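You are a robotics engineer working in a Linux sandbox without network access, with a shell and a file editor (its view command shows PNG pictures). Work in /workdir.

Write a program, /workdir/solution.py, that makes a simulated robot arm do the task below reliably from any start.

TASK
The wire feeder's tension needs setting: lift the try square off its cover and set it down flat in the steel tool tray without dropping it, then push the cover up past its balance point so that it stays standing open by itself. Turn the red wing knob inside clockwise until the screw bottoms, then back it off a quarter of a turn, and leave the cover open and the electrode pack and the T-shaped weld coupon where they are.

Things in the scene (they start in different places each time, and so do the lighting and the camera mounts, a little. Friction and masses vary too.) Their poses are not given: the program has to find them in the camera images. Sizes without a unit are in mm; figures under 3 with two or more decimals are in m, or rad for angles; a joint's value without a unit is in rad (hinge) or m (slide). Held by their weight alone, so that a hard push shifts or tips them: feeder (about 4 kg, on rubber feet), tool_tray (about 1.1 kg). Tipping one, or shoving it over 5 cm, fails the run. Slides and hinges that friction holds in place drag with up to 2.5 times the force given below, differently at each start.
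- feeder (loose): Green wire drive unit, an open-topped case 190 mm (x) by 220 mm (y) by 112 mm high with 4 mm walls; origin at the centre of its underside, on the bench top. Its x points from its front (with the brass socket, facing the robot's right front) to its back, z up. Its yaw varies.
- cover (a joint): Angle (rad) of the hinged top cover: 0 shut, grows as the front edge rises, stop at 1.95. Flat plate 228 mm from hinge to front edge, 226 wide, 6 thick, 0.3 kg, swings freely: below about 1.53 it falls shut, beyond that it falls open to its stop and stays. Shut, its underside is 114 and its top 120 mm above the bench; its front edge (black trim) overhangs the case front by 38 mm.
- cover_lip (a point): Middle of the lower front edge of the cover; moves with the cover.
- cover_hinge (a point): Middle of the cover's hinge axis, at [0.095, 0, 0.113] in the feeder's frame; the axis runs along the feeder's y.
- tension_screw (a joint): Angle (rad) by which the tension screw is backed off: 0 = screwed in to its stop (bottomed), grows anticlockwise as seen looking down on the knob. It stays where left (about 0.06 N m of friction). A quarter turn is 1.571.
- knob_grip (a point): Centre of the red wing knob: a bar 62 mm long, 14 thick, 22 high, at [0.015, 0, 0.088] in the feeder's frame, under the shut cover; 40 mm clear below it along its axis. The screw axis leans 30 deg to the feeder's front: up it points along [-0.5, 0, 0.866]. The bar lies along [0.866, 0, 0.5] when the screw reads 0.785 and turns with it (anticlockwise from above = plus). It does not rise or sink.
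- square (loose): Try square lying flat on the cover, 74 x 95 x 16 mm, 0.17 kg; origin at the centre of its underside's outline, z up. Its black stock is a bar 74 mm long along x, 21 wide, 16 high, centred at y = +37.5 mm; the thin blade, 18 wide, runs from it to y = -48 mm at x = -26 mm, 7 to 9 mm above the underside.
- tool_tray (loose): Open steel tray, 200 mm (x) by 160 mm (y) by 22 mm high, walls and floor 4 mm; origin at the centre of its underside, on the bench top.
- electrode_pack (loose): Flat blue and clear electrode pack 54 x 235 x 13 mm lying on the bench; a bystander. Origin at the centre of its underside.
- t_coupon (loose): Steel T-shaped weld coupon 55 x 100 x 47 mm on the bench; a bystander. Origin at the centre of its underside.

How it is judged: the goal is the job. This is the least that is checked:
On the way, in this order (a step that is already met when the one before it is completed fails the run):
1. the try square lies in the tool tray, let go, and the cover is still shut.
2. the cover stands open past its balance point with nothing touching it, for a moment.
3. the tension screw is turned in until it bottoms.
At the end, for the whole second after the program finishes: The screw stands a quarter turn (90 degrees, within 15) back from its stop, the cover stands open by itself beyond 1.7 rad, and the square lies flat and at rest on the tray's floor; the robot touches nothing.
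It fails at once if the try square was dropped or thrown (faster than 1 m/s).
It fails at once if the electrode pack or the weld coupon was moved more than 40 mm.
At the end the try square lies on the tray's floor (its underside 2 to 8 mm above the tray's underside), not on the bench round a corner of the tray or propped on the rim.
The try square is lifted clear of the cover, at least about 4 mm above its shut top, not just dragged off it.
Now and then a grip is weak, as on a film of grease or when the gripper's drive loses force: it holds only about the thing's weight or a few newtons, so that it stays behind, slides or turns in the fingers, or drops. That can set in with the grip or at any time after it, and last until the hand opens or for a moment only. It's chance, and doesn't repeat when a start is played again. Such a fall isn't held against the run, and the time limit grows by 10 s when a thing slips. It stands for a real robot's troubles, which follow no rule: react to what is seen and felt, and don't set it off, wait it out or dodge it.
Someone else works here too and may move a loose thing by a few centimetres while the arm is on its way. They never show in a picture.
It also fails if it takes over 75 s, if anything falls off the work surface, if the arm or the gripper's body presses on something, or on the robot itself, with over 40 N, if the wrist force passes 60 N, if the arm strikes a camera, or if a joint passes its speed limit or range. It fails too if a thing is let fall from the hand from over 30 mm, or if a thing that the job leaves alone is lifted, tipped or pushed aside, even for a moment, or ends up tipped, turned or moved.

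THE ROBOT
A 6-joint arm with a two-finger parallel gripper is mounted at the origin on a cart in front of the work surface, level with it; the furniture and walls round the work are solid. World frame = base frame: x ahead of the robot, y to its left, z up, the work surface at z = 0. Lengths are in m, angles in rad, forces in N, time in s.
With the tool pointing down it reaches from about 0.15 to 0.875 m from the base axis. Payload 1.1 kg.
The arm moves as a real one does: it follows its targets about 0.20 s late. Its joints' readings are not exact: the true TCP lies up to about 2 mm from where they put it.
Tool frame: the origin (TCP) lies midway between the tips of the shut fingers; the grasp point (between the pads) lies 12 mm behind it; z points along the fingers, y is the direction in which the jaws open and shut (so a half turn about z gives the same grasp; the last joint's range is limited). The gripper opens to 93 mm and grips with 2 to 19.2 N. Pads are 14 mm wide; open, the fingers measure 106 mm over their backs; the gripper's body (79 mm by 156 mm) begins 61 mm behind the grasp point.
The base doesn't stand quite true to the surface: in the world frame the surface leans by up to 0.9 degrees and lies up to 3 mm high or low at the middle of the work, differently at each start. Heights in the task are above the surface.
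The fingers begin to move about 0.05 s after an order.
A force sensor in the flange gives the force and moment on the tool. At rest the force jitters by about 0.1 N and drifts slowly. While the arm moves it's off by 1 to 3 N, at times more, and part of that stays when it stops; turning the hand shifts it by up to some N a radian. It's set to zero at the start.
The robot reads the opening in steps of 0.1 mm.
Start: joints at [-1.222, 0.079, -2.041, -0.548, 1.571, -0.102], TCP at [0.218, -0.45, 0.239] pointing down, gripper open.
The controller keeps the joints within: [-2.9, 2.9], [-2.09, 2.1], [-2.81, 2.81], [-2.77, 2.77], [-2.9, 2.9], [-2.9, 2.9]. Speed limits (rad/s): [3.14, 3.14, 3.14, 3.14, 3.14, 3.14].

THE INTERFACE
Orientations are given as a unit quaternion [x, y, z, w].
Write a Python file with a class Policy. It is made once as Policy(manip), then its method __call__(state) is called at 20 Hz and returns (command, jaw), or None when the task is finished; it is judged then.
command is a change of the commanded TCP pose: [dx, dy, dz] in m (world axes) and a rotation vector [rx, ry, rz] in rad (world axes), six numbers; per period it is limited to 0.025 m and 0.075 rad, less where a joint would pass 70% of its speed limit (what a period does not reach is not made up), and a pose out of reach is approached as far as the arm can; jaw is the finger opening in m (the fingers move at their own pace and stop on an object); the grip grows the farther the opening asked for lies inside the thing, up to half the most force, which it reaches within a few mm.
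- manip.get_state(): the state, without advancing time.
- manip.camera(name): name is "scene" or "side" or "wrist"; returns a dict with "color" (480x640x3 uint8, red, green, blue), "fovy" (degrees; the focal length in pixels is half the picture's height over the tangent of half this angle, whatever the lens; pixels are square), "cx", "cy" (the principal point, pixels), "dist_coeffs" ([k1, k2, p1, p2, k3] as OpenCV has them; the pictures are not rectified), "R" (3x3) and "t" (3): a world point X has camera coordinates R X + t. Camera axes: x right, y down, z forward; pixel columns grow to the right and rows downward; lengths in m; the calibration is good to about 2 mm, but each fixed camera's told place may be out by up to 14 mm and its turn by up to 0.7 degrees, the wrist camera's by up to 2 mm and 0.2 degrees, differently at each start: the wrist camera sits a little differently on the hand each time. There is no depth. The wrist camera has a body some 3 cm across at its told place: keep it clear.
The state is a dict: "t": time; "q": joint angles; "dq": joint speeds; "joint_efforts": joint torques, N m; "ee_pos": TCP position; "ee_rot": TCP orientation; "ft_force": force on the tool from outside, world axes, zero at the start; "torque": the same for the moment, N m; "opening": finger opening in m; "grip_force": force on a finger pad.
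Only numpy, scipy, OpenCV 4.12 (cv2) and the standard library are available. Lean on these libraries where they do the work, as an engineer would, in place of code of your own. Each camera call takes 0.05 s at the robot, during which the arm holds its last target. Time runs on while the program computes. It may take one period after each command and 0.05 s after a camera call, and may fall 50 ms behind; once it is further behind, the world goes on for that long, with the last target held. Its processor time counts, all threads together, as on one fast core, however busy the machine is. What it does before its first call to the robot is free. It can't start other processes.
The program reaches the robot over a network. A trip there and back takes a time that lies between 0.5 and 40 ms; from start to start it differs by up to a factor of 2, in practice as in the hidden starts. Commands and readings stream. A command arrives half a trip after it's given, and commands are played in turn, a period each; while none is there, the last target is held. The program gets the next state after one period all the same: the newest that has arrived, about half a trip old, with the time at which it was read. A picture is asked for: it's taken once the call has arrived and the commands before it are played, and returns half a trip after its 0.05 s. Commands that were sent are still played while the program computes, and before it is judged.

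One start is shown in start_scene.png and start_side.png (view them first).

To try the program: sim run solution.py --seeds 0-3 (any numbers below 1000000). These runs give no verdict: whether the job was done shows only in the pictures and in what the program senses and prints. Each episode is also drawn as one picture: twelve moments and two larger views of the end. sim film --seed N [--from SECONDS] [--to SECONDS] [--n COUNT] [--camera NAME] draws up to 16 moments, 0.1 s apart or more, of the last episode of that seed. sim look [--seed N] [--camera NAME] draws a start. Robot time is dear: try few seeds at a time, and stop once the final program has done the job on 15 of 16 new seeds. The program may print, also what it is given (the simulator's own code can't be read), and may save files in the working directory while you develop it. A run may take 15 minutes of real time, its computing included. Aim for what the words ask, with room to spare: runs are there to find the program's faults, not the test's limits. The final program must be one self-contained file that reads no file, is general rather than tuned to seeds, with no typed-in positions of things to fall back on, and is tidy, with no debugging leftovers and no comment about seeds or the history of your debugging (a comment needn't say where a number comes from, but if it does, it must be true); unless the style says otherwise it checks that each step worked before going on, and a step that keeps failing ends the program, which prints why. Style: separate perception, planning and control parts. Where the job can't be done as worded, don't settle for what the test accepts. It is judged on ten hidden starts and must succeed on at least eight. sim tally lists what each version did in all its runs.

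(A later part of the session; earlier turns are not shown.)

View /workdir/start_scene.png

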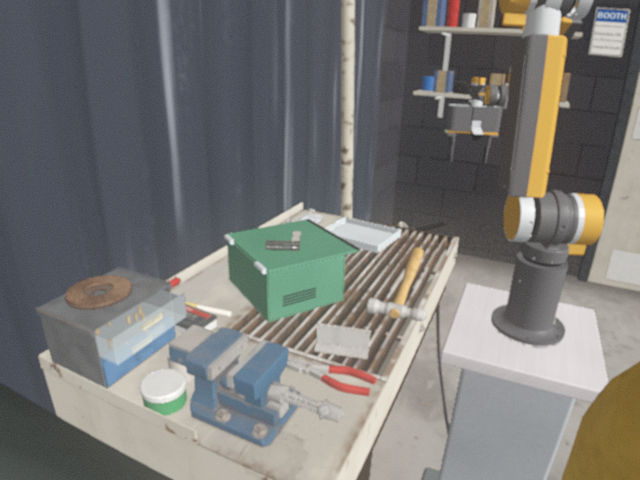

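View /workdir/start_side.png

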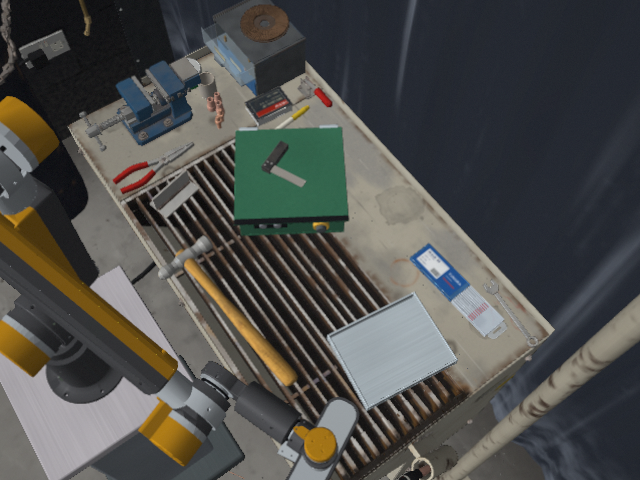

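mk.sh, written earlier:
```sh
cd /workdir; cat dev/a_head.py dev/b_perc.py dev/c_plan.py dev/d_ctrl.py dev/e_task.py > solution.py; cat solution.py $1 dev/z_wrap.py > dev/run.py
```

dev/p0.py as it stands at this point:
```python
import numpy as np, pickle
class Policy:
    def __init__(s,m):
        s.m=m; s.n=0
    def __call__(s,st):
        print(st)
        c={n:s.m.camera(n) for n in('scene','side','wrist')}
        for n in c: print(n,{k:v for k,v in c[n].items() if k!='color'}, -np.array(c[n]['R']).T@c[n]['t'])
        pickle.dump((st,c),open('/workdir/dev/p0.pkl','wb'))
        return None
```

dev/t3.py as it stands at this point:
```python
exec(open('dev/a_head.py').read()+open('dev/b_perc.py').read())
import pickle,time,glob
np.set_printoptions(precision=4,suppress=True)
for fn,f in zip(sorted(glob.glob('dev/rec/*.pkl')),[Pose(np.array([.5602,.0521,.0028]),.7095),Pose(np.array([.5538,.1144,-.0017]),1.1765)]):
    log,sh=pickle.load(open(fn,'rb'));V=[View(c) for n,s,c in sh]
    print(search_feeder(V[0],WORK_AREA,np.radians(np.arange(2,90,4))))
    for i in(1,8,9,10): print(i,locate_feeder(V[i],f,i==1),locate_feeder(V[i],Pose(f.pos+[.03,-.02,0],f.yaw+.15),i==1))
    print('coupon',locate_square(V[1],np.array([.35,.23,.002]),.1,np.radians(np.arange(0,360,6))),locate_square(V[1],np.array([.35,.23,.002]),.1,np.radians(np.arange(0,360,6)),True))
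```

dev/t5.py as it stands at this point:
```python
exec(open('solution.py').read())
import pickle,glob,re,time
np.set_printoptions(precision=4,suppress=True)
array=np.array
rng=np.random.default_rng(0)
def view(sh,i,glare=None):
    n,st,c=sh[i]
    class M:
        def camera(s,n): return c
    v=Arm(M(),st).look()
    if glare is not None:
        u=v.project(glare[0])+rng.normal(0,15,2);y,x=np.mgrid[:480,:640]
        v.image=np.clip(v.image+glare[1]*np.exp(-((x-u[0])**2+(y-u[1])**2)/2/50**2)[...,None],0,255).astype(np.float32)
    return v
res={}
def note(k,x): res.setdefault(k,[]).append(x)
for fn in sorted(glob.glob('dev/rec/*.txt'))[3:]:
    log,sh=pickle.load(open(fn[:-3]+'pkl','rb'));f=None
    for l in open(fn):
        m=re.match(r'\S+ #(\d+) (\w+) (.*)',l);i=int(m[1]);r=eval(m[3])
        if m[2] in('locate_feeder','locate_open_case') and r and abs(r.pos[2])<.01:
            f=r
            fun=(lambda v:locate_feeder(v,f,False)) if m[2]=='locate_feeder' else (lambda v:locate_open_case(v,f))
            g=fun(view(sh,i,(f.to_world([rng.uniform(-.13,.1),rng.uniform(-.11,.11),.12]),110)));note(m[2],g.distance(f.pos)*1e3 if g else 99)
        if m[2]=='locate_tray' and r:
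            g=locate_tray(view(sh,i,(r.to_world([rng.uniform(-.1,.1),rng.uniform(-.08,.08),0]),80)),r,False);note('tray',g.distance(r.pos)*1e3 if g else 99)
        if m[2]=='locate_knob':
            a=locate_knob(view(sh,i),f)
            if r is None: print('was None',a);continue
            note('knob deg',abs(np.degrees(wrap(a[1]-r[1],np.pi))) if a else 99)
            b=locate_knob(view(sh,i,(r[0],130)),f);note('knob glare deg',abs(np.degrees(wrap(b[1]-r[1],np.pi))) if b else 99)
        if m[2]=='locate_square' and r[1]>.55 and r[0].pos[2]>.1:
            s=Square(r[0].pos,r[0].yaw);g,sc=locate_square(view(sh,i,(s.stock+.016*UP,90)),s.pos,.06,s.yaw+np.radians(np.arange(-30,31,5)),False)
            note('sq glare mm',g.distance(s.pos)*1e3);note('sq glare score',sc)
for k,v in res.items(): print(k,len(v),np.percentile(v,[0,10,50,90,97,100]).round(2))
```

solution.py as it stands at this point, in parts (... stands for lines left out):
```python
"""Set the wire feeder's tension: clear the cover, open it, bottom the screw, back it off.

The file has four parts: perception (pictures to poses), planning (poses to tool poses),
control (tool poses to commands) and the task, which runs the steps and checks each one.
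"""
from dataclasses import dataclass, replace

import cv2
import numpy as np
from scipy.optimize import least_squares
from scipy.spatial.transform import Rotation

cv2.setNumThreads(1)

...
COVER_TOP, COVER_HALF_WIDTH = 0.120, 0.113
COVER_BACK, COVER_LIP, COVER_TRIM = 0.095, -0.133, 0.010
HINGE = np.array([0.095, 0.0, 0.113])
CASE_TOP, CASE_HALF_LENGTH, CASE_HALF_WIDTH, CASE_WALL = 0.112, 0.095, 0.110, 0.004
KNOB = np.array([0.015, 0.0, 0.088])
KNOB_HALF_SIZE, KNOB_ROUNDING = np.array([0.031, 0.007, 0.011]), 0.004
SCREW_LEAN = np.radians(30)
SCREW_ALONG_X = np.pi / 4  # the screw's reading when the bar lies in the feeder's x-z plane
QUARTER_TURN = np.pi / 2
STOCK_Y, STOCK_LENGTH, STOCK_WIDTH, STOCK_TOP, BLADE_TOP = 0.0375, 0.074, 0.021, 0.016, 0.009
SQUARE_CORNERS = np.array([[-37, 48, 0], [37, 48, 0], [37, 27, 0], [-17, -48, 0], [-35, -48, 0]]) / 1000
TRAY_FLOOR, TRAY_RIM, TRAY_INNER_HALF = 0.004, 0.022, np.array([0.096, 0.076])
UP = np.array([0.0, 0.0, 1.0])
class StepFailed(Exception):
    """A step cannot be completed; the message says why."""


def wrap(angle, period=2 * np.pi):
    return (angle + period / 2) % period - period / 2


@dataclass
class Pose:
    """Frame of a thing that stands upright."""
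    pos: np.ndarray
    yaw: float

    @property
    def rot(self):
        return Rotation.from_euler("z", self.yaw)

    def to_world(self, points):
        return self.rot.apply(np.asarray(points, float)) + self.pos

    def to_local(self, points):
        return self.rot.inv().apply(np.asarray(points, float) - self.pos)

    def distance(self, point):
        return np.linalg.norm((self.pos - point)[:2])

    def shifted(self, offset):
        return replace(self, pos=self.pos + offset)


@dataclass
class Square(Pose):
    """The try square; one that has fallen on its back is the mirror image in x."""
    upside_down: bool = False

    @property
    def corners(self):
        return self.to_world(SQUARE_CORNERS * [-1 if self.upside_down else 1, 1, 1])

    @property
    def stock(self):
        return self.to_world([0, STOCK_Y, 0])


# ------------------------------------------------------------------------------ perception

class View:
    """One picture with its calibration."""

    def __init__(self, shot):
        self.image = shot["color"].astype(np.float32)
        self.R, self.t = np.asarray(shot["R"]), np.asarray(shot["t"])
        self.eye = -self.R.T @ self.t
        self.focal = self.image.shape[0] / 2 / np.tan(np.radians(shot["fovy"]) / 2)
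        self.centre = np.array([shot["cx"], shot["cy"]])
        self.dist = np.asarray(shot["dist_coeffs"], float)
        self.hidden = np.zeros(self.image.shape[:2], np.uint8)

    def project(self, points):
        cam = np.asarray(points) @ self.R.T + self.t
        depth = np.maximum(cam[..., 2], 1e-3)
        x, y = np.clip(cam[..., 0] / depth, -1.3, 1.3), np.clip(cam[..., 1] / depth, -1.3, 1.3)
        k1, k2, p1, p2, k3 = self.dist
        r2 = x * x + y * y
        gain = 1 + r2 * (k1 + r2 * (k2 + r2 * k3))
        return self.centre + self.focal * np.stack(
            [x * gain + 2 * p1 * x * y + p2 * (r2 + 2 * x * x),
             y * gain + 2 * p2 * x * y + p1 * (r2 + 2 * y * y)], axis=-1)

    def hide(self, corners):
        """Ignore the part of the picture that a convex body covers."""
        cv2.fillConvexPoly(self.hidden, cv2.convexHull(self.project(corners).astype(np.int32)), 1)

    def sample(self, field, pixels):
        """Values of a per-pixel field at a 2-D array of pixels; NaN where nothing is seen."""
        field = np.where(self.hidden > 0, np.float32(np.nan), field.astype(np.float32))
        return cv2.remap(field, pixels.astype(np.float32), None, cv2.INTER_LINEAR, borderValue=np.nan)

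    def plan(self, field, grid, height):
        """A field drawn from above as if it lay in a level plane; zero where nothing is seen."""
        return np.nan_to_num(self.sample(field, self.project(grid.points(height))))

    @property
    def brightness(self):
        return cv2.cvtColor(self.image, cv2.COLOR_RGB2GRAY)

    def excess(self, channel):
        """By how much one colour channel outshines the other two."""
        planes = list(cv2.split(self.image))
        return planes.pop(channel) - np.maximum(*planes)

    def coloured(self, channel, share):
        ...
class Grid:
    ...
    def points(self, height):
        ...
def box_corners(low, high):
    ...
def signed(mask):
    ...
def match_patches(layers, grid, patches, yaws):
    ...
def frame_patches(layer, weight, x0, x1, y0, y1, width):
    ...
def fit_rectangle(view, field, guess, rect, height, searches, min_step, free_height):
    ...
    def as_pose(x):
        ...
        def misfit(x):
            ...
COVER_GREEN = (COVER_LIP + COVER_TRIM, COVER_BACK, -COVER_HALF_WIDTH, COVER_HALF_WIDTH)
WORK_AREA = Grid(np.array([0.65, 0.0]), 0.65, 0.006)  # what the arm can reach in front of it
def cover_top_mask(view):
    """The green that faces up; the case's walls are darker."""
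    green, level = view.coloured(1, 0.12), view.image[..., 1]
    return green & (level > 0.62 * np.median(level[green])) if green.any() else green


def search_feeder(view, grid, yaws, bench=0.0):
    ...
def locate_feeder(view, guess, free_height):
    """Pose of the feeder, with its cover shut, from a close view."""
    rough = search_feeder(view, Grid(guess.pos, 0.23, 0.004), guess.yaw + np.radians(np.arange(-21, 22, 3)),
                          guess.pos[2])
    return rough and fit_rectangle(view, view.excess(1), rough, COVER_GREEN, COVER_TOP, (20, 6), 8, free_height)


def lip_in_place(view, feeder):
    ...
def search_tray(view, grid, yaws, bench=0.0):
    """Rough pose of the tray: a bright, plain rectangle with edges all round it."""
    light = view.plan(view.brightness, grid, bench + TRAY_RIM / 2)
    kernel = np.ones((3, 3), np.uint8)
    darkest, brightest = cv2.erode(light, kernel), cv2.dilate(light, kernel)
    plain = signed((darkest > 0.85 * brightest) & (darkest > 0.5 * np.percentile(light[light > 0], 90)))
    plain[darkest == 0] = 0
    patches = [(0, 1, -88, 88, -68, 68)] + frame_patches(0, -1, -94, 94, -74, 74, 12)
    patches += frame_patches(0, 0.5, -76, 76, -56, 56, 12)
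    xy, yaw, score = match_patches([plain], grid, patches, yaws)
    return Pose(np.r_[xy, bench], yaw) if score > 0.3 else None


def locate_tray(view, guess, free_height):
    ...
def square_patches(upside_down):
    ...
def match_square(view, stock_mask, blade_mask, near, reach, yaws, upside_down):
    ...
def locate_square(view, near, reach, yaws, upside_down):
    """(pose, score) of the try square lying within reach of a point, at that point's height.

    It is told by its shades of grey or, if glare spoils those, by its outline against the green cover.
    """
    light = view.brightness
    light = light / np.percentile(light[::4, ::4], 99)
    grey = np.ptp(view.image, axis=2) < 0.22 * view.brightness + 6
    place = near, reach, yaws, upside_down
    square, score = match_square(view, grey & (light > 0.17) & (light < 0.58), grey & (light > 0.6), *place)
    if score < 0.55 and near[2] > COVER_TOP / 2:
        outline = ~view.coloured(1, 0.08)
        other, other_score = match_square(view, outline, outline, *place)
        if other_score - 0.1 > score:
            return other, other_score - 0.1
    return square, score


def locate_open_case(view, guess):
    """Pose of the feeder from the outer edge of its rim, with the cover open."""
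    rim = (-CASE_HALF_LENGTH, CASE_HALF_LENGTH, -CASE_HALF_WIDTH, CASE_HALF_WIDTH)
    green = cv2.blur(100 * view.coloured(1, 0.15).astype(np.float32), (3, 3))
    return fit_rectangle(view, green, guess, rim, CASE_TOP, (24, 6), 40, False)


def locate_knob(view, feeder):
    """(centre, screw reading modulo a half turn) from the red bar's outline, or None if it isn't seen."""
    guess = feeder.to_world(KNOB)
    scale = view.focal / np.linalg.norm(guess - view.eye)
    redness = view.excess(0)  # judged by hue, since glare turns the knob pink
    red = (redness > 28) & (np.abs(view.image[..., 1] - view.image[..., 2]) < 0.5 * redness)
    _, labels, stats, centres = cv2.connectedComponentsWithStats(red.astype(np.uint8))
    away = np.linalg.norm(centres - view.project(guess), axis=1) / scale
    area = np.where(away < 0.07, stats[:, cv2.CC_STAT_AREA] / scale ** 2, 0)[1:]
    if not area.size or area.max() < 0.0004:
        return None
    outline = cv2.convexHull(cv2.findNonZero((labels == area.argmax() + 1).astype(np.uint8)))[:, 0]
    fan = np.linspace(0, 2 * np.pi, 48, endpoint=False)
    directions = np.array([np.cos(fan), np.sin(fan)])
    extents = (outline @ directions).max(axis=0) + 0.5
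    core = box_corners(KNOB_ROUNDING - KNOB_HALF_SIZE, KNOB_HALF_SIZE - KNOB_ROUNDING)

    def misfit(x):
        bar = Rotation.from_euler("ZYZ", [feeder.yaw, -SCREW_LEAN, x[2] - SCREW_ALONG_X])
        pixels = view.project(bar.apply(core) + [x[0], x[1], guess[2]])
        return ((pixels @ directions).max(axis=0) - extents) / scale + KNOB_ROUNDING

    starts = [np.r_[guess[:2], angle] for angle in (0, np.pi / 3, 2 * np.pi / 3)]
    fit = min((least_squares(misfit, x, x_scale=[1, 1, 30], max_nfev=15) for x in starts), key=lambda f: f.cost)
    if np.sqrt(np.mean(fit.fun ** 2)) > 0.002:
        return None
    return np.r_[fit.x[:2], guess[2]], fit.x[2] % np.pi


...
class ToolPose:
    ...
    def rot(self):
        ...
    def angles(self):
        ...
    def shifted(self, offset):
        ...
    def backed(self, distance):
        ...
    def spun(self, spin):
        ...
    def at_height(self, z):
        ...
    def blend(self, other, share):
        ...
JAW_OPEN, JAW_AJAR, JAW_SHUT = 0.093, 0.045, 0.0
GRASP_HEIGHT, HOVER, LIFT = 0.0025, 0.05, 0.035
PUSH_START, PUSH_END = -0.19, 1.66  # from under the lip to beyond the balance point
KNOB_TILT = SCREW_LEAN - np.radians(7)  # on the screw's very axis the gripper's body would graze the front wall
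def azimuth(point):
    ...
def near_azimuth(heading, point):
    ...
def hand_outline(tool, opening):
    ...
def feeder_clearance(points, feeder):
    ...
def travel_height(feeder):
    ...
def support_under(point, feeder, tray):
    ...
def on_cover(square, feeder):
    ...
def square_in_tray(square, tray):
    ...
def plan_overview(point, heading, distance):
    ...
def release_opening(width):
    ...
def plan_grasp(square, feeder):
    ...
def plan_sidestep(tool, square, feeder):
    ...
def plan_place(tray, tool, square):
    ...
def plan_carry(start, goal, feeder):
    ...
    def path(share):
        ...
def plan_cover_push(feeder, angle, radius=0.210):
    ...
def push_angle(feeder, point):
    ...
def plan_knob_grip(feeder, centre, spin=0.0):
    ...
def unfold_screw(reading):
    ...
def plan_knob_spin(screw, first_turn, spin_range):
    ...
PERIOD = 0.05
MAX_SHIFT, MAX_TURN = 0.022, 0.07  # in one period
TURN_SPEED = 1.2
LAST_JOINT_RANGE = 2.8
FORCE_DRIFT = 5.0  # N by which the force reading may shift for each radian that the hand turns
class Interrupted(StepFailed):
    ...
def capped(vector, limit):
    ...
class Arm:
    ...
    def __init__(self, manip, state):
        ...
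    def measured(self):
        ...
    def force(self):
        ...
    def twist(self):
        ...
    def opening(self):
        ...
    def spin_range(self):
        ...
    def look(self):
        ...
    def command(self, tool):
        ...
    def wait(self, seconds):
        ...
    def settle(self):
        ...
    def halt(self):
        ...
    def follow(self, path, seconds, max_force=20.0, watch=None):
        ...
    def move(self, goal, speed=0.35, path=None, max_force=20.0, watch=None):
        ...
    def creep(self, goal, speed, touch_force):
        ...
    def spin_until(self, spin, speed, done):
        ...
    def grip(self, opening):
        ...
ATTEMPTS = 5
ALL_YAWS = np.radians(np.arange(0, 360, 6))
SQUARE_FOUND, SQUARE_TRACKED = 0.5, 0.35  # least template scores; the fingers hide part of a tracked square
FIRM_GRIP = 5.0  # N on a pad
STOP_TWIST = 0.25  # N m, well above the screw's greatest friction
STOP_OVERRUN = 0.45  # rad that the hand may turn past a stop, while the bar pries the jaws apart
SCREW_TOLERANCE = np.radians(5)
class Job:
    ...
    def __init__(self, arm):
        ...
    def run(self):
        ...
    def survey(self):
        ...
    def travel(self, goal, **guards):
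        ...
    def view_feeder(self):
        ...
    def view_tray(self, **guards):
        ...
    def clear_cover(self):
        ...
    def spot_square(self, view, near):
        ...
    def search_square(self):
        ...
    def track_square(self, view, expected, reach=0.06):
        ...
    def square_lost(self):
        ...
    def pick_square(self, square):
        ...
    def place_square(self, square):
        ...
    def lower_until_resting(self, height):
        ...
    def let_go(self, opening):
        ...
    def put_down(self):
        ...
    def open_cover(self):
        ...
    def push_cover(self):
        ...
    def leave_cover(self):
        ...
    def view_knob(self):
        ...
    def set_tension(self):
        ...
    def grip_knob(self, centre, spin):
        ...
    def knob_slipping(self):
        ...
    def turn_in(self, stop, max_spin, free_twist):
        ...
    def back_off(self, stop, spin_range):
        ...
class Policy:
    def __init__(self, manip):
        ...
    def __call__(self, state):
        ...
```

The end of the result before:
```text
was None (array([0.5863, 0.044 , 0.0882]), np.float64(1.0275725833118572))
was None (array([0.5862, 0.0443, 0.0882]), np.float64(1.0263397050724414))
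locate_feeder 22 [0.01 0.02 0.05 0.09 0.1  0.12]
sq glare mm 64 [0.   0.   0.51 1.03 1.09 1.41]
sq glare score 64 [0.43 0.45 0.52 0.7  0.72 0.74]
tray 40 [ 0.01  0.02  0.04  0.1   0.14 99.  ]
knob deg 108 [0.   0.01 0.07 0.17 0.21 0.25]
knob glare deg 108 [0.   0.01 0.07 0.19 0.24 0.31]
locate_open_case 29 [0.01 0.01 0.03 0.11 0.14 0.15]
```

```bash
cd /workdir; sim run solution.py --seeds 106; sim run solution.py --seeds 200-207
```

```text
seed 106: ran (35.73 s, 0.05 s of it while the program computed)
  peaks (forces smoothed over 0.04 s; joint_speed as a share of its limit): {'wrist_N': 6.5, 'joint_speed': 0.38}
  printed:
    done: the screw stands 90 degrees back from its stop
seed 106 drawn, picture: /workdir/pics/film_27_106.png
1 run
seed 200: ran (1.84 s, 0.28 s of it while the program computed)
  peaks (forces smoothed over 0.04 s; joint_speed as a share of its limit): {'wrist_N': 0.03, 'joint_speed': 0.0}
  printed:
    stopped at 0.0 s: the feeder or the tray is not to be seen
seed 201: ran (35.81 s, 0.28 s of it while the program computed)
  peaks (forces smoothed over 0.04 s; joint_speed as a share of its limit): {'wrist_N': 6.51, 'joint_speed': 0.39}
  printed:
    done: the screw stands 90 degrees back from its stop
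seed 202: ran (42.67 s, 0.24 s of it while the program computed)
  peaks (forces smoothed over 0.04 s; joint_speed as a share of its limit): {'wrist_N': 6.53, 'joint_speed': 0.38}
  printed:
    looking for the square again: it is not between the fingers
    done: the screw stands 90 degrees back from its stop
seed 203: ran (35.58 s)
  peaks (forces smoothed over 0.04 s; joint_speed as a share of its limit): {'wrist_N': 8.48, 'joint_speed': 0.38}; upsets: ['tool_tray was moved 23 mm at 1.4 s']
  printed:
    done: the screw stands 90 degrees back from its stop
seed 204: ran (36.29 s, 0.07 s of it while the program computed)
  peaks (forces smoothed over 0.04 s; joint_speed as a share of its limit): {'wrist_N': 10.46, 'joint_speed': 0.38}
  printed:
    done: the screw stands 90 degrees back from its stop
seed 205: ran (37.9 s, 0.07 s of it while the program computed)
  peaks (forces smoothed over 0.04 s; joint_speed as a share of its limit): {'wrist_N': 13.46, 'joint_speed': 0.38}; upsets: ['tool_tray was moved 21 mm at 1.1 s']
  printed:
    done: the screw stands 90 degrees back from its stop
seed 206: ran (36.2 s, 0.21 s of it while the program computed)
  peaks (forces smoothed over 0.04 s; joint_speed as a share of its limit): {'wrist_N': 7.51, 'joint_speed': 0.38}; upsets: ['tool_tray was moved 22 mm at 9.2 s']
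  printed:
    done: the screw stands 90 degrees back from its stop
seed 207: ran (47.6 s, 0.06 s of it while the program computed)
  peaks (forces smoothed over 0.04 s; joint_speed as a share of its limit): {'wrist_N': 10.51, 'joint_speed': 0.39}; upsets: ['tool_tray was moved 16 mm at 0.9 s']
  printed:
    looking for the square again: it is not between the fingers
    looking for the square again: it is not between the fingers
    done: the screw stands 90 degrees back from its stop
seed 201 drawn, picture: /workdir/pics/film_35_201.png
seed 202 drawn, picture: /workdir/pics/film_35_202.png
seed 203 drawn, picture: /workdir/pics/film_35_203.png
seed 204 drawn, picture: /workdir/pics/film_35_204.png
seed 205 drawn, picture: /workdir/pics/film_35_205.png
seed 206 drawn, picture: /workdir/pics/film_35_206.png
seed 207 drawn, picture: /workdir/pics/film_35_207.png
8 run
```

```bash
cd /workdir; sim run dev/p0.py --seeds 200 >/dev/null; mkdir -p dev/looks; for s in 200 $(seq 300 339); do f=$(sim look --seed $s --camera side | awk '{print $2}'); mv $f dev/looks/$s.png; done
cat > dev/t6.py <<'E'
src=open('solution.py').read()
exec(src)
import pickle,glob
st,c=pickle.load(open('dev/p0.pkl','rb'))
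_m=match_patches;S=[]
def match_patches(l,*a):
    r=_m(l,*a);S.append((r,l[0]));return r
def run(shot,name):
    v=View(shot);S.clear()
    f=search_feeder(v,WORK_AREA,np.radians(np.arange(2,90,4)));t=search_tray(v,WORK_AREA,np.radians(np.arange(-90,90,5)))
    print(name,*['%s %.0f %.2f |'%(r[0].round(3),np.degrees(r[1]),r[2]) for r,_ in S])
run(c['side'],'real200')
cv2.imwrite('m.png',np.hstack([c['side']['color'][...,::-1]]+[cv2.cvtColor(cv2.resize((l*120+128).astype(np.uint8),(480,480),interpolation=0),cv2.COLOR_GRAY2BGR) for _,l in S]))
for fn in sorted(glob.glob('dev/looks/*.png')): run(dict(c['side'],color=cv2.imread(fn)[...,::-1].copy()),fn[-7:-4])
E
python3 dev/t6.py
```

View /workdir/m.png

```text
real200 [0.563 0.105] 46 0.22 | [ 0.426 -0.323] -10 0.81 |
200 [0.563 0.105] 46 0.21 | [ 0.426 -0.323] -10 0.80 |
300 [0.536 0.084] 50 0.79 | [ 0.455 -0.315] 0 0.93 |
301 [0.562 0.075] 66 0.80 | [ 0.423 -0.29 ] -5 0.84 |
302 [ 0.87  -0.691] 62 0.02 | [ 0.506 -0.245] 5 0.96 |
303 [0.551 0.092] 46 0.75 | [ 0.438 -0.319] -10 0.81 |
304 [0.547 0.124] 58 0.79 | [ 0.44  -0.357] -15 0.86 |
305 [0.573 0.134] 54 0.75 | [ 0.43  -0.263] -10 0.83 |
306 [0.506 0.068] 70 0.82 | [ 0.423 -0.317] 10 0.81 |
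307 [0.547 0.13 ] 70 0.78 | [ 0.45  -0.337] 10 0.81 |
308 [0.562 0.119] 54 0.77 | [ 0.495 -0.297] -5 0.96 |
309 [0.535 0.085] 62 0.73 | [ 0.53  -0.315] 5 0.93 |
310 [0.58  0.132] 58 0.68 | [ 0.473 -0.357] 0 0.91 |
311 [0.526 0.131] 62 0.79 | [ 0.422 -0.318] 5 0.76 |
312 [0.548 0.082] 42 0.80 | [ 0.497 -0.262] -10 0.95 |
313 [0.552 0.105] 54 0.79 | [ 0.429 -0.291] -5 0.82 |
314 [0.598 0.138] 54 0.69 | [ 0.509 -0.285] 0 0.98 |
315 [0.566 0.13 ] 62 0.26 | [ 0.461 -0.339] 0 0.93 |
316 [0.577 0.057] 54 0.78 | [ 0.449 -0.28 ] 5 0.90 |
317 [0.586 0.065] 62 0.03 | [ 0.508 -0.288] -15 0.94 |
318 [0.58  0.139] 46 0.66 | [ 0.497 -0.279] 0 1.00 |
319 [0.536 0.139] 50 0.73 | [ 0.485 -0.327] 0 0.95 |
320 [0.573 0.108] 58 0.79 | [ 0.467 -0.284] 5 0.93 |
321 [0.556 0.162] 62 0.72 | [ 0.451 -0.245] -5 0.96 |
322 [0.554 0.124] 50 0.77 | [ 0.495 -0.258] 5 0.96 |
323 [0.519 0.141] 66 0.78 | [ 0.435 -0.306] -10 0.85 |
324 [0.56  0.103] 50 0.74 | [ 0.514 -0.271] -10 0.96 |
325 [0.573 0.108] 58 0.70 | [ 0.458 -0.287] -15 0.86 |
326 [0.51  0.099] 70 0.61 | [ 0.444 -0.322] -5 0.78 |
327 [0.561 0.077] 42 0.75 | [ 0.461 -0.261] 0 1.00 |
328 [0.559 0.079] 62 0.82 | [ 0.469 -0.318] -5 0.90 |
329 [0.539 0.107] 70 0.74 | [ 0.443 -0.315] 0 0.80 |
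330 [0.585 0.14 ] 54 0.71 | [ 0.485 -0.279] 0 0.94 |
331 [0.535 0.101] 50 0.65 | [ 0.429 -0.305] -10 0.83 |
332 [0.529 0.136] 62 0.78 | [ 0.465 -0.269] -10 0.95 |
333 [0.568 0.121] 62 0.80 | [ 0.485 -0.351] 0 0.98 |
334 [0.555 0.107] 50 0.72 | [ 0.431 -0.261] 0 0.94 |
335 [0.532 0.088] 50 0.78 | [ 0.414 -0.326] -5 0.81 |
336 [0.588 0.118] 42 0.79 | [ 0.461 -0.303] 0 0.82 |
337 [0.543 0.077] 66 0.67 | [ 0.436 -0.347] 5 0.82 |
338 [0.57  0.162] 62 0.73 | [ 0.507 -0.278] 10 0.96 |
339 [0.521 0.159] 66 0.75 | [ 0.457 -0.311] -5 0.88 |
```

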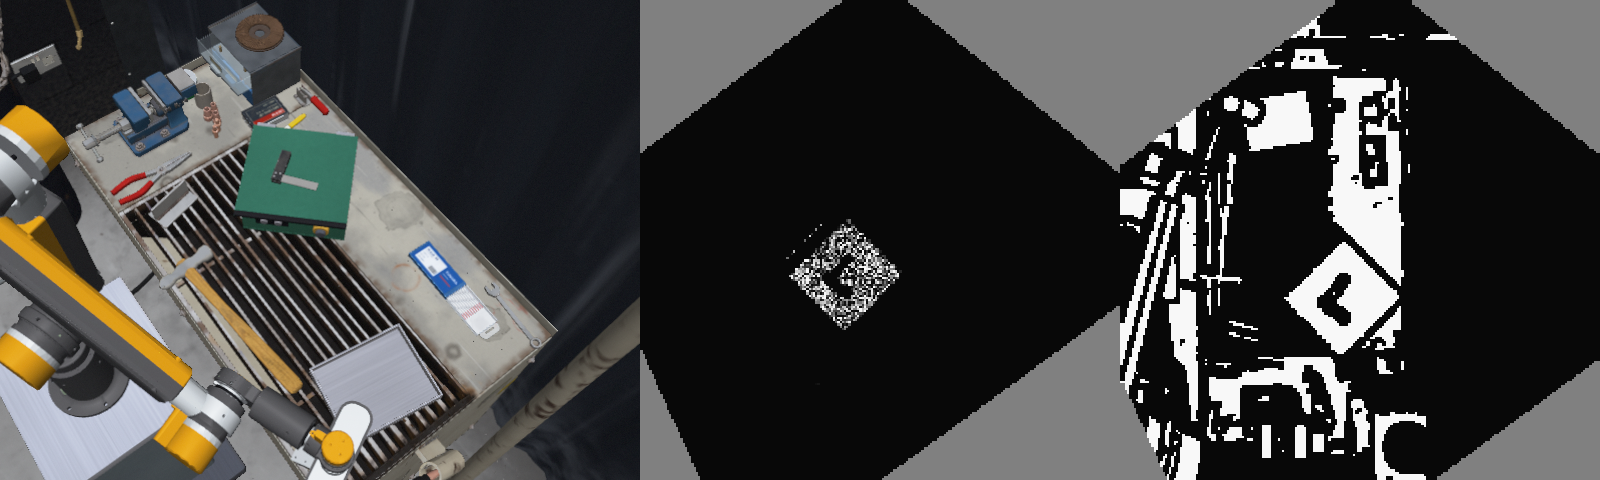

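```bash
cd /workdir; mkdir -p dev/lw; for s in 200 $(seq 300 323); do f=$(sim look --seed $s --camera wrist | awk '{print $2}'); mv $f dev/lw/$s.png; done; python3 - <<'E'
import cv2,glob,numpy as np
for fn in sorted(glob.glob('dev/looks/*.png')):
    im=cv2.imread(fn)[...,::-1].astype(int);r,g,b=im.transpose(2,0,1);m=np.minimum(g-r,2*g-r-b)>.2*g+6
    print(fn[-7:-4],m.sum(),np.median(im[m],0),end=' | ')
ims=[cv2.resize(cv2.imread(f),(384,288)) for f in sorted(glob.glob('dev/lw/*.png'))]
cv2.imwrite('m.png',np.vstack([np.hstack(ims[i:i+5]) for i in range(0,25,5)]))
E
```

View /workdir/m.png

```text
200 9729 [ 56. 116.  98.] | 300 9888 [ 59. 128. 103.] | 301 10221 [ 60. 135. 104.] | 302 10119 [ 56. 119. 102.] | 303 10048 [ 52. 105.  84.] | 304 9731 [ 68. 122.  97.] | 305 10052 [ 55. 114.  88.] | 306 10257 [ 64. 130. 104.] | 307 9666 [ 55. 110.  88.] | 308 10180 [ 59. 132. 108.] | 309 10745 [ 60. 130. 103.] | 310 10075 [ 63. 119.  94.] | 311 9999 [ 57. 117.  92.] | 312 10205 [ 57. 114.  91.] | 313 10064 [ 54. 115.  89.] | 314 9835 [ 59. 121.  91.] | 315 9918 [ 57. 121. 103.] | 316 10332 [ 51. 105.  81.] | 317 10090 [ 52. 114.  97.] | 318 9911 [ 63. 131.  99.] | 319 10340 [ 55. 114.  94.] | 320 9701 [ 65. 130. 106.] | 321 10172 [ 60. 129. 105.] | 322 10100 [ 51. 111.  91.] | 323 10070 [ 62. 122.  98.] | 324 10218 [ 55. 113.  93.] | 325 10091 [ 66. 117.  90.] | 326 9904 [ 58. 118.  99.] | 327 10168 [ 56. 114.  94.] | 328 10095 [ 56. 122.  96.] | 329 10242 [ 60. 130. 100.] | 330 10061 [ 55. 121.  97.] | 331 10744 [ 63. 129.  98.] | 332 9977 [ 53. 111.  85.] | 333 9650 [ 62. 116.  86.] | 334 10454 [ 56. 124.  93.] | 335 10159 [ 58. 108.  89.] | 336 9870 [ 65. 126. 104.] | 337 10427 [ 59. 121. 101.] | 338 9996 [ 60. 121.  99.] | 339 10071 [ 67. 135. 111.] |
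```

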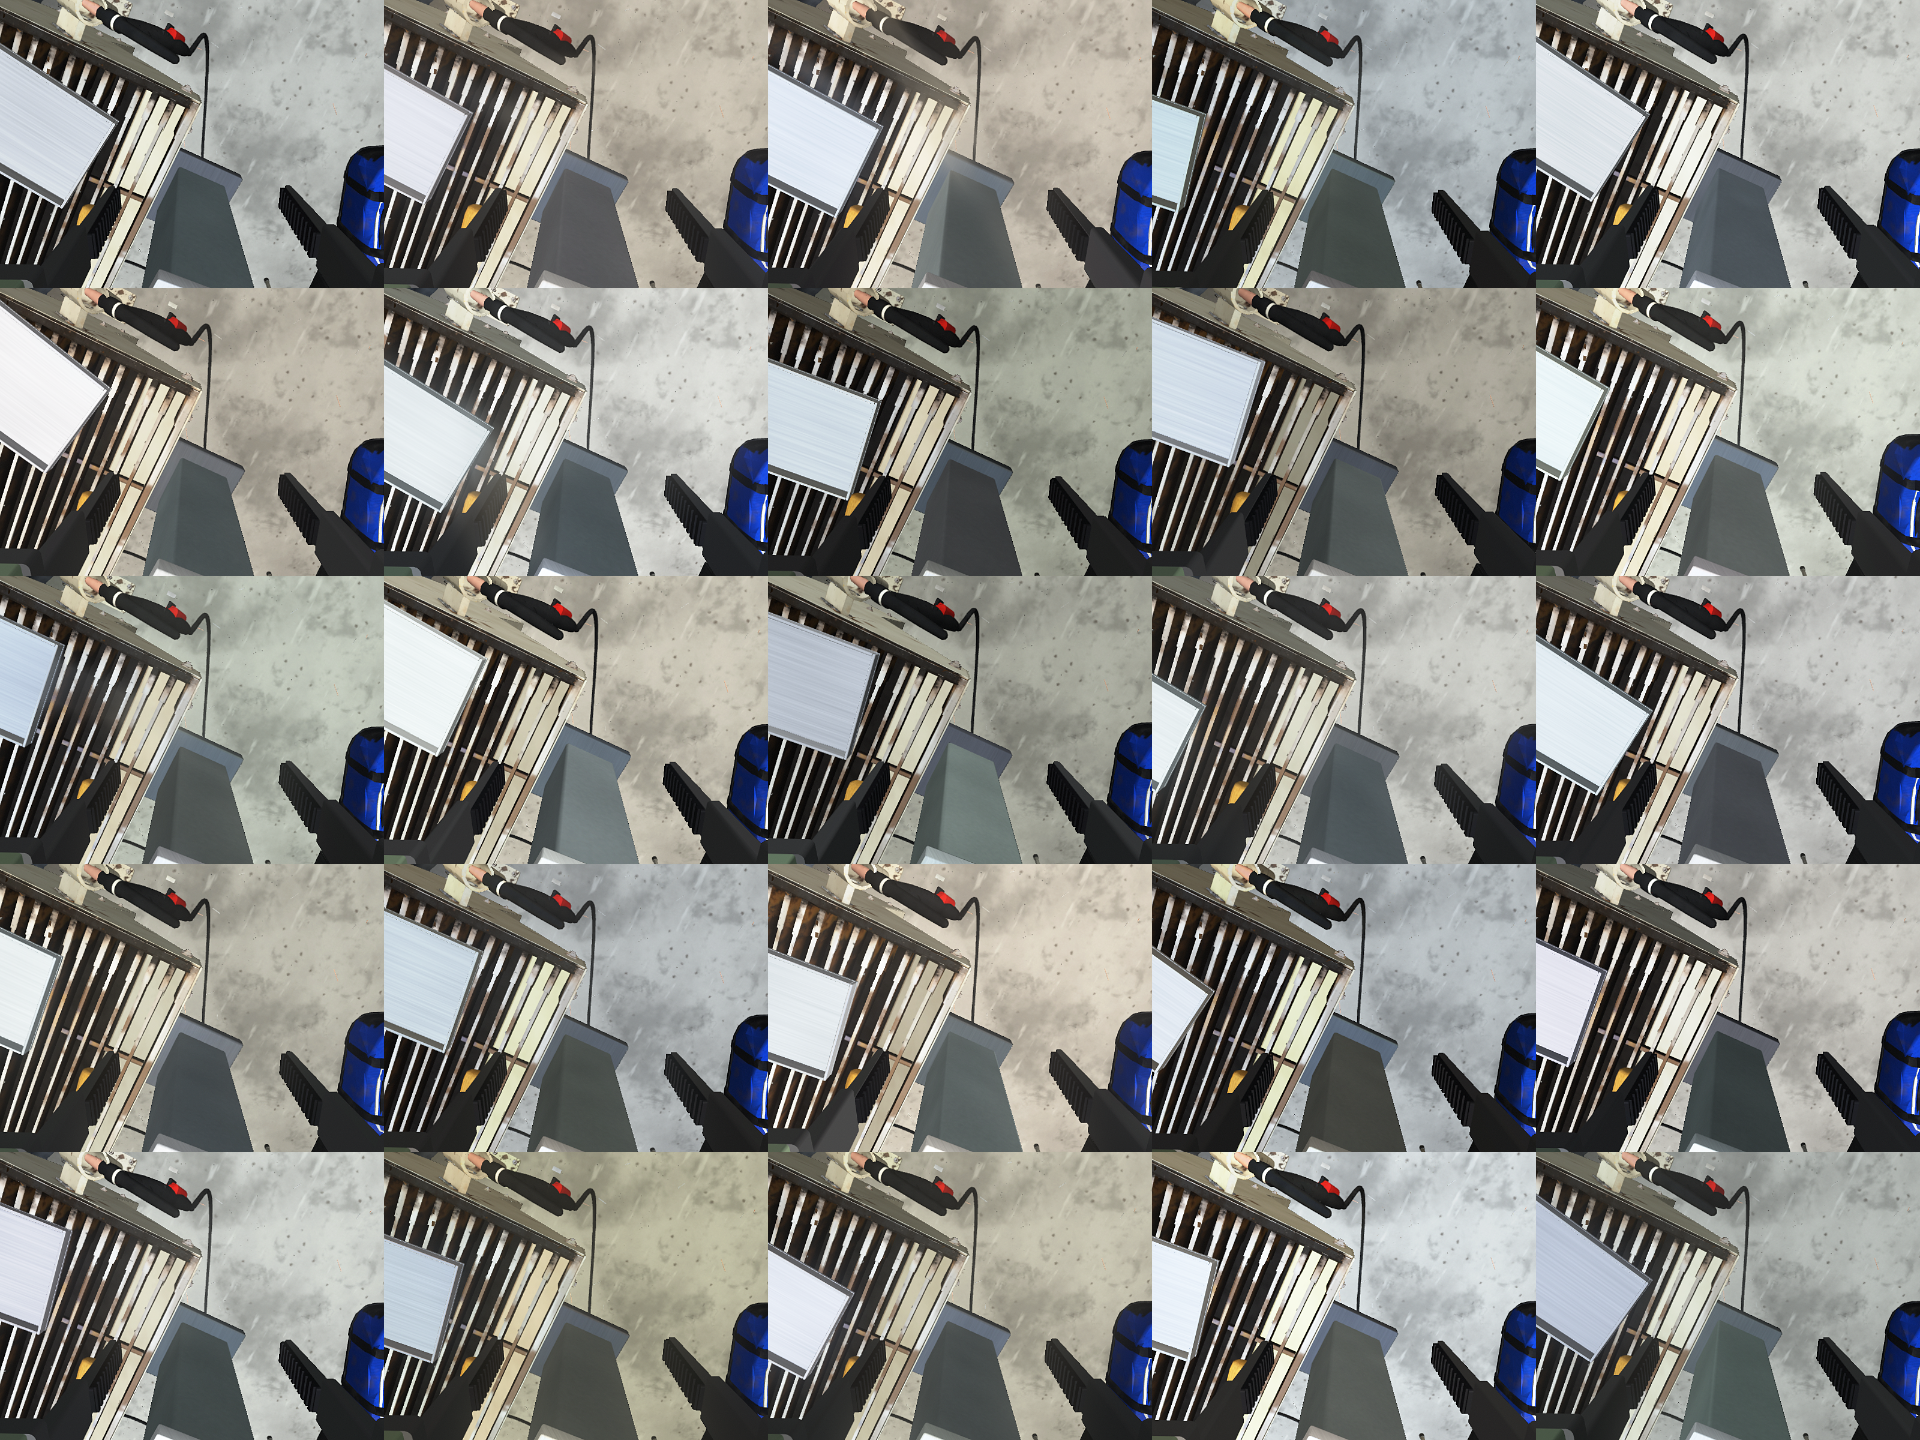

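```bash
cd /workdir; python3 - <<'E'
exec(open('dev/ed.py').read())
edit('dev/b_perc.py',
(("    def excess(","@dataclass\nclass Grid"),'''    @cached_property
    def greenness(self):
        """High for hues from green to teal, which covers the feeder's paint under warm and cold light."""
        red, green, blue = cv2.split(self.image)
        return np.minimum(green - red, 2 * green - red - blue)

    @cached_property
    def is_green(self):
        return self.greenness > 0.2 * self.image[..., 1] + 6

    @cached_property
    def is_red(self):
        """Judged by hue, since glare turns the knob pink."""
        red, green, blue = cv2.split(self.image)
        redness = red - np.maximum(green, blue)
        return (redness > 28) & (redness > 0.15 * red) & (np.abs(green - blue) < 0.5 * redness)


'''),
("    @property\n    def brightness","    @cached_property\n    def brightness"),
("view.coloured(1, 0.12)","view.is_green"),("view.excess(1), rough, COVER_GREEN, COVER_TOP, (20, 6), 8,","view.greenness, rough, COVER_GREEN, COVER_TOP, (20, 6), 15,"),
("~view.coloured(1, 0.08)","~view.is_green"),("view.coloured(1, 0.15)","view.is_green"),
(("    redness = view.excess(0)","    _, labels"),""),("Stats(red.astype","Stats(view.is_red.astype"),
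("    light = view.brightness\n    light = light / np.percentile(light[::4, ::4], 99)","    light = view.brightness / np.percentile(view.brightness[::4, ::4], 99)"),
("< 0.22 * view.brightness + 6","< 0.32 * view.brightness + 6"),
("    light = view.plan(view.brightness, grid, bench + TRAY_RIM / 2)","    light = view.plan(np.where(view.is_green, 1, view.brightness), grid, bench + TRAY_RIM / 2)"))
edit('dev/a_head.py',("import dataclass, replace\n","import dataclass, replace\nfrom functools import cached_property\n"))
edit('dev/t5.py',("    if glare is not None:","    v.image=np.clip(v.image*rng.uniform(.9,1.1,3)*rng.uniform(.75,1.05),0,255).astype(np.float32)\n    if glare is not None:"),
("        if m[2]=='locate_square' and","        if m[2]=='locate_square' and r[1]>.55:\n            s=r[0];g,sc=locate_square(view(sh,i),s.pos,.06,s.yaw+np.radians(np.arange(-30,31,5)),False)\n            if abs(s.yaw-3.54)>.05: note('sq mm',g.distance(s.pos)*1e3);note('sq dscore',sc-r[1])\n        if m[2]=='locate_square' and"))
E
sh dev/mk.sh; grep -n "coloured\|excess" solution.py; python3 dev/t5.py; python3 dev/t6.py | awk -F'|' '{n=split($1,a," ");m=split($2,b," ");printf "%s/%s ",a[n],b[m]}'; echo; sed -i 's/np.radians(np.arange(0,360,6))),/np.radians(np.arange(0,360,6)),False),/' dev/t3.py; sed -i 's/sorted(glob.glob(.dev\/rec\/\*.pkl.))/sorted(glob.glob("dev\/rec\/*.pkl"))[:2]/' dev/t3.py; python3 dev/t3.py | cut -c1-250
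```

```text
was None (array([0.5863, 0.044 , 0.0882]), np.float64(1.0274102384529376))
was None (array([0.5864, 0.0444, 0.0882]), np.float64(1.0296811650034141))
locate_feeder 22 [0.01 0.03 0.06 0.1  0.18 0.19]
sq mm 90 [0.   0.   0.   0.98 1.01 1.38]
sq dscore 90 [-0.08 -0.    0.    0.01  0.01  0.03]
sq glare mm 64 [0.   0.   0.02 1.02 1.07 1.41]
sq glare score 64 [0.43 0.45 0.53 0.71 0.72 0.73]
tray 40 [ 0.01  0.02  0.05  0.11  0.14 99.  ]
knob deg 108 [0.   0.02 0.06 0.16 0.22 0.27]
knob glare deg 108 [0.   0.01 0.07 0.17 0.27 0.28]
locate_open_case 29 [0.01 0.01 0.06 0.15 0.21 0.29]
0.80/0.81 0.80/0.80 0.80/0.93 0.80/0.84 0.64/0.96 0.75/0.81 0.79/0.86 0.74/0.83 0.83/0.81 0.77/0.81 0.76/0.96 0.71/0.93 0.67/0.91 0.79/0.76 0.80/0.95 0.79/0.82 0.69/0.98 0.74/0.93 0.78/0.90 0.74/0.94 0.66/1.00 0.71/0.95 0.81/0.93 0.70/0.96 0.73/0.96 0.77/0.85 0.72/0.96 0.70/0.86 0.79/0.78 0.77/1.00 0.82/0.90 0.74/0.80 0.68/0.94 0.66/0.83 0.78/0.95 0.80/0.98 0.71/0.94 0.78/0.81 0.74/0.82 0.76/0.82 0.71/0.96 0.74/0.88 
Pose(pos=array([0.5467, 0.0564, 0.    ]), yaw=np.float64(0.7330382858376184))
1 Pose(pos=array([0.5602, 0.052 , 0.0025]), yaw=np.float64(0.7101649492901224)) Pose(pos=array([0.5601, 0.0521, 0.0026]), yaw=np.float64(0.710089740243915))
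8 Pose(pos=array([0.5612, 0.0534, 0.0028]), yaw=np.float64(0.7067423689702313)) Pose(pos=array([0.5611, 0.0534, 0.0028]), yaw=np.float64(0.7067369749391765))
9 None None
10 Pose(pos=array([0.5875, 0.0672, 0.0028]), yaw=np.float64(0.7114323855630341)) Pose(pos=array([0.5791, 0.0769, 0.0028]), yaw=np.float64(0.7099575451430856))
coupon (Square(pos=array([0.3317, 0.2823, 0.002 ]), yaw=np.float64(3.3161255787892263), upside_down=False), 0.43970947265625) (Square(pos=array([0.3486, 0.2083, 0.002 ]), yaw=np.float64(0.26179938779914946), upside_down=True), 0.4331418514251709)
Pose(pos=array([0.5553, 0.1045, 0.    ]), yaw=np.float64(1.1519173063162575))
1 Pose(pos=array([ 0.5538,  0.1144, -0.0019]), yaw=np.float64(1.1772401832811268)) Pose(pos=array([ 0.5538,  0.1144, -0.0019]), yaw=np.float64(1.1770723773998788))
8 Pose(pos=array([ 0.5547,  0.1173, -0.0017]), yaw=np.float64(1.1714026636574209)) Pose(pos=array([ 0.5547,  0.1173, -0.0017]), yaw=np.float64(1.1714765188485154))
9 None None
10 Pose(pos=array([ 0.5538,  0.1142, -0.0017]), yaw=np.float64(1.1744920979800646)) Pose(pos=array([ 0.5538,  0.1142, -0.0017]), yaw=np.float64(1.1744325632668597))
coupon (Square(pos=array([0.3279, 0.2786, 0.002 ]), yaw=np.float64(3.4557519189487724), upside_down=False), 0.46428842544555665) (Square(pos=array([0.3499, 0.2066, 0.002 ]), yaw=np.float64(0.26179938779914946), upside_down=True), 0.46312627792358396)
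```

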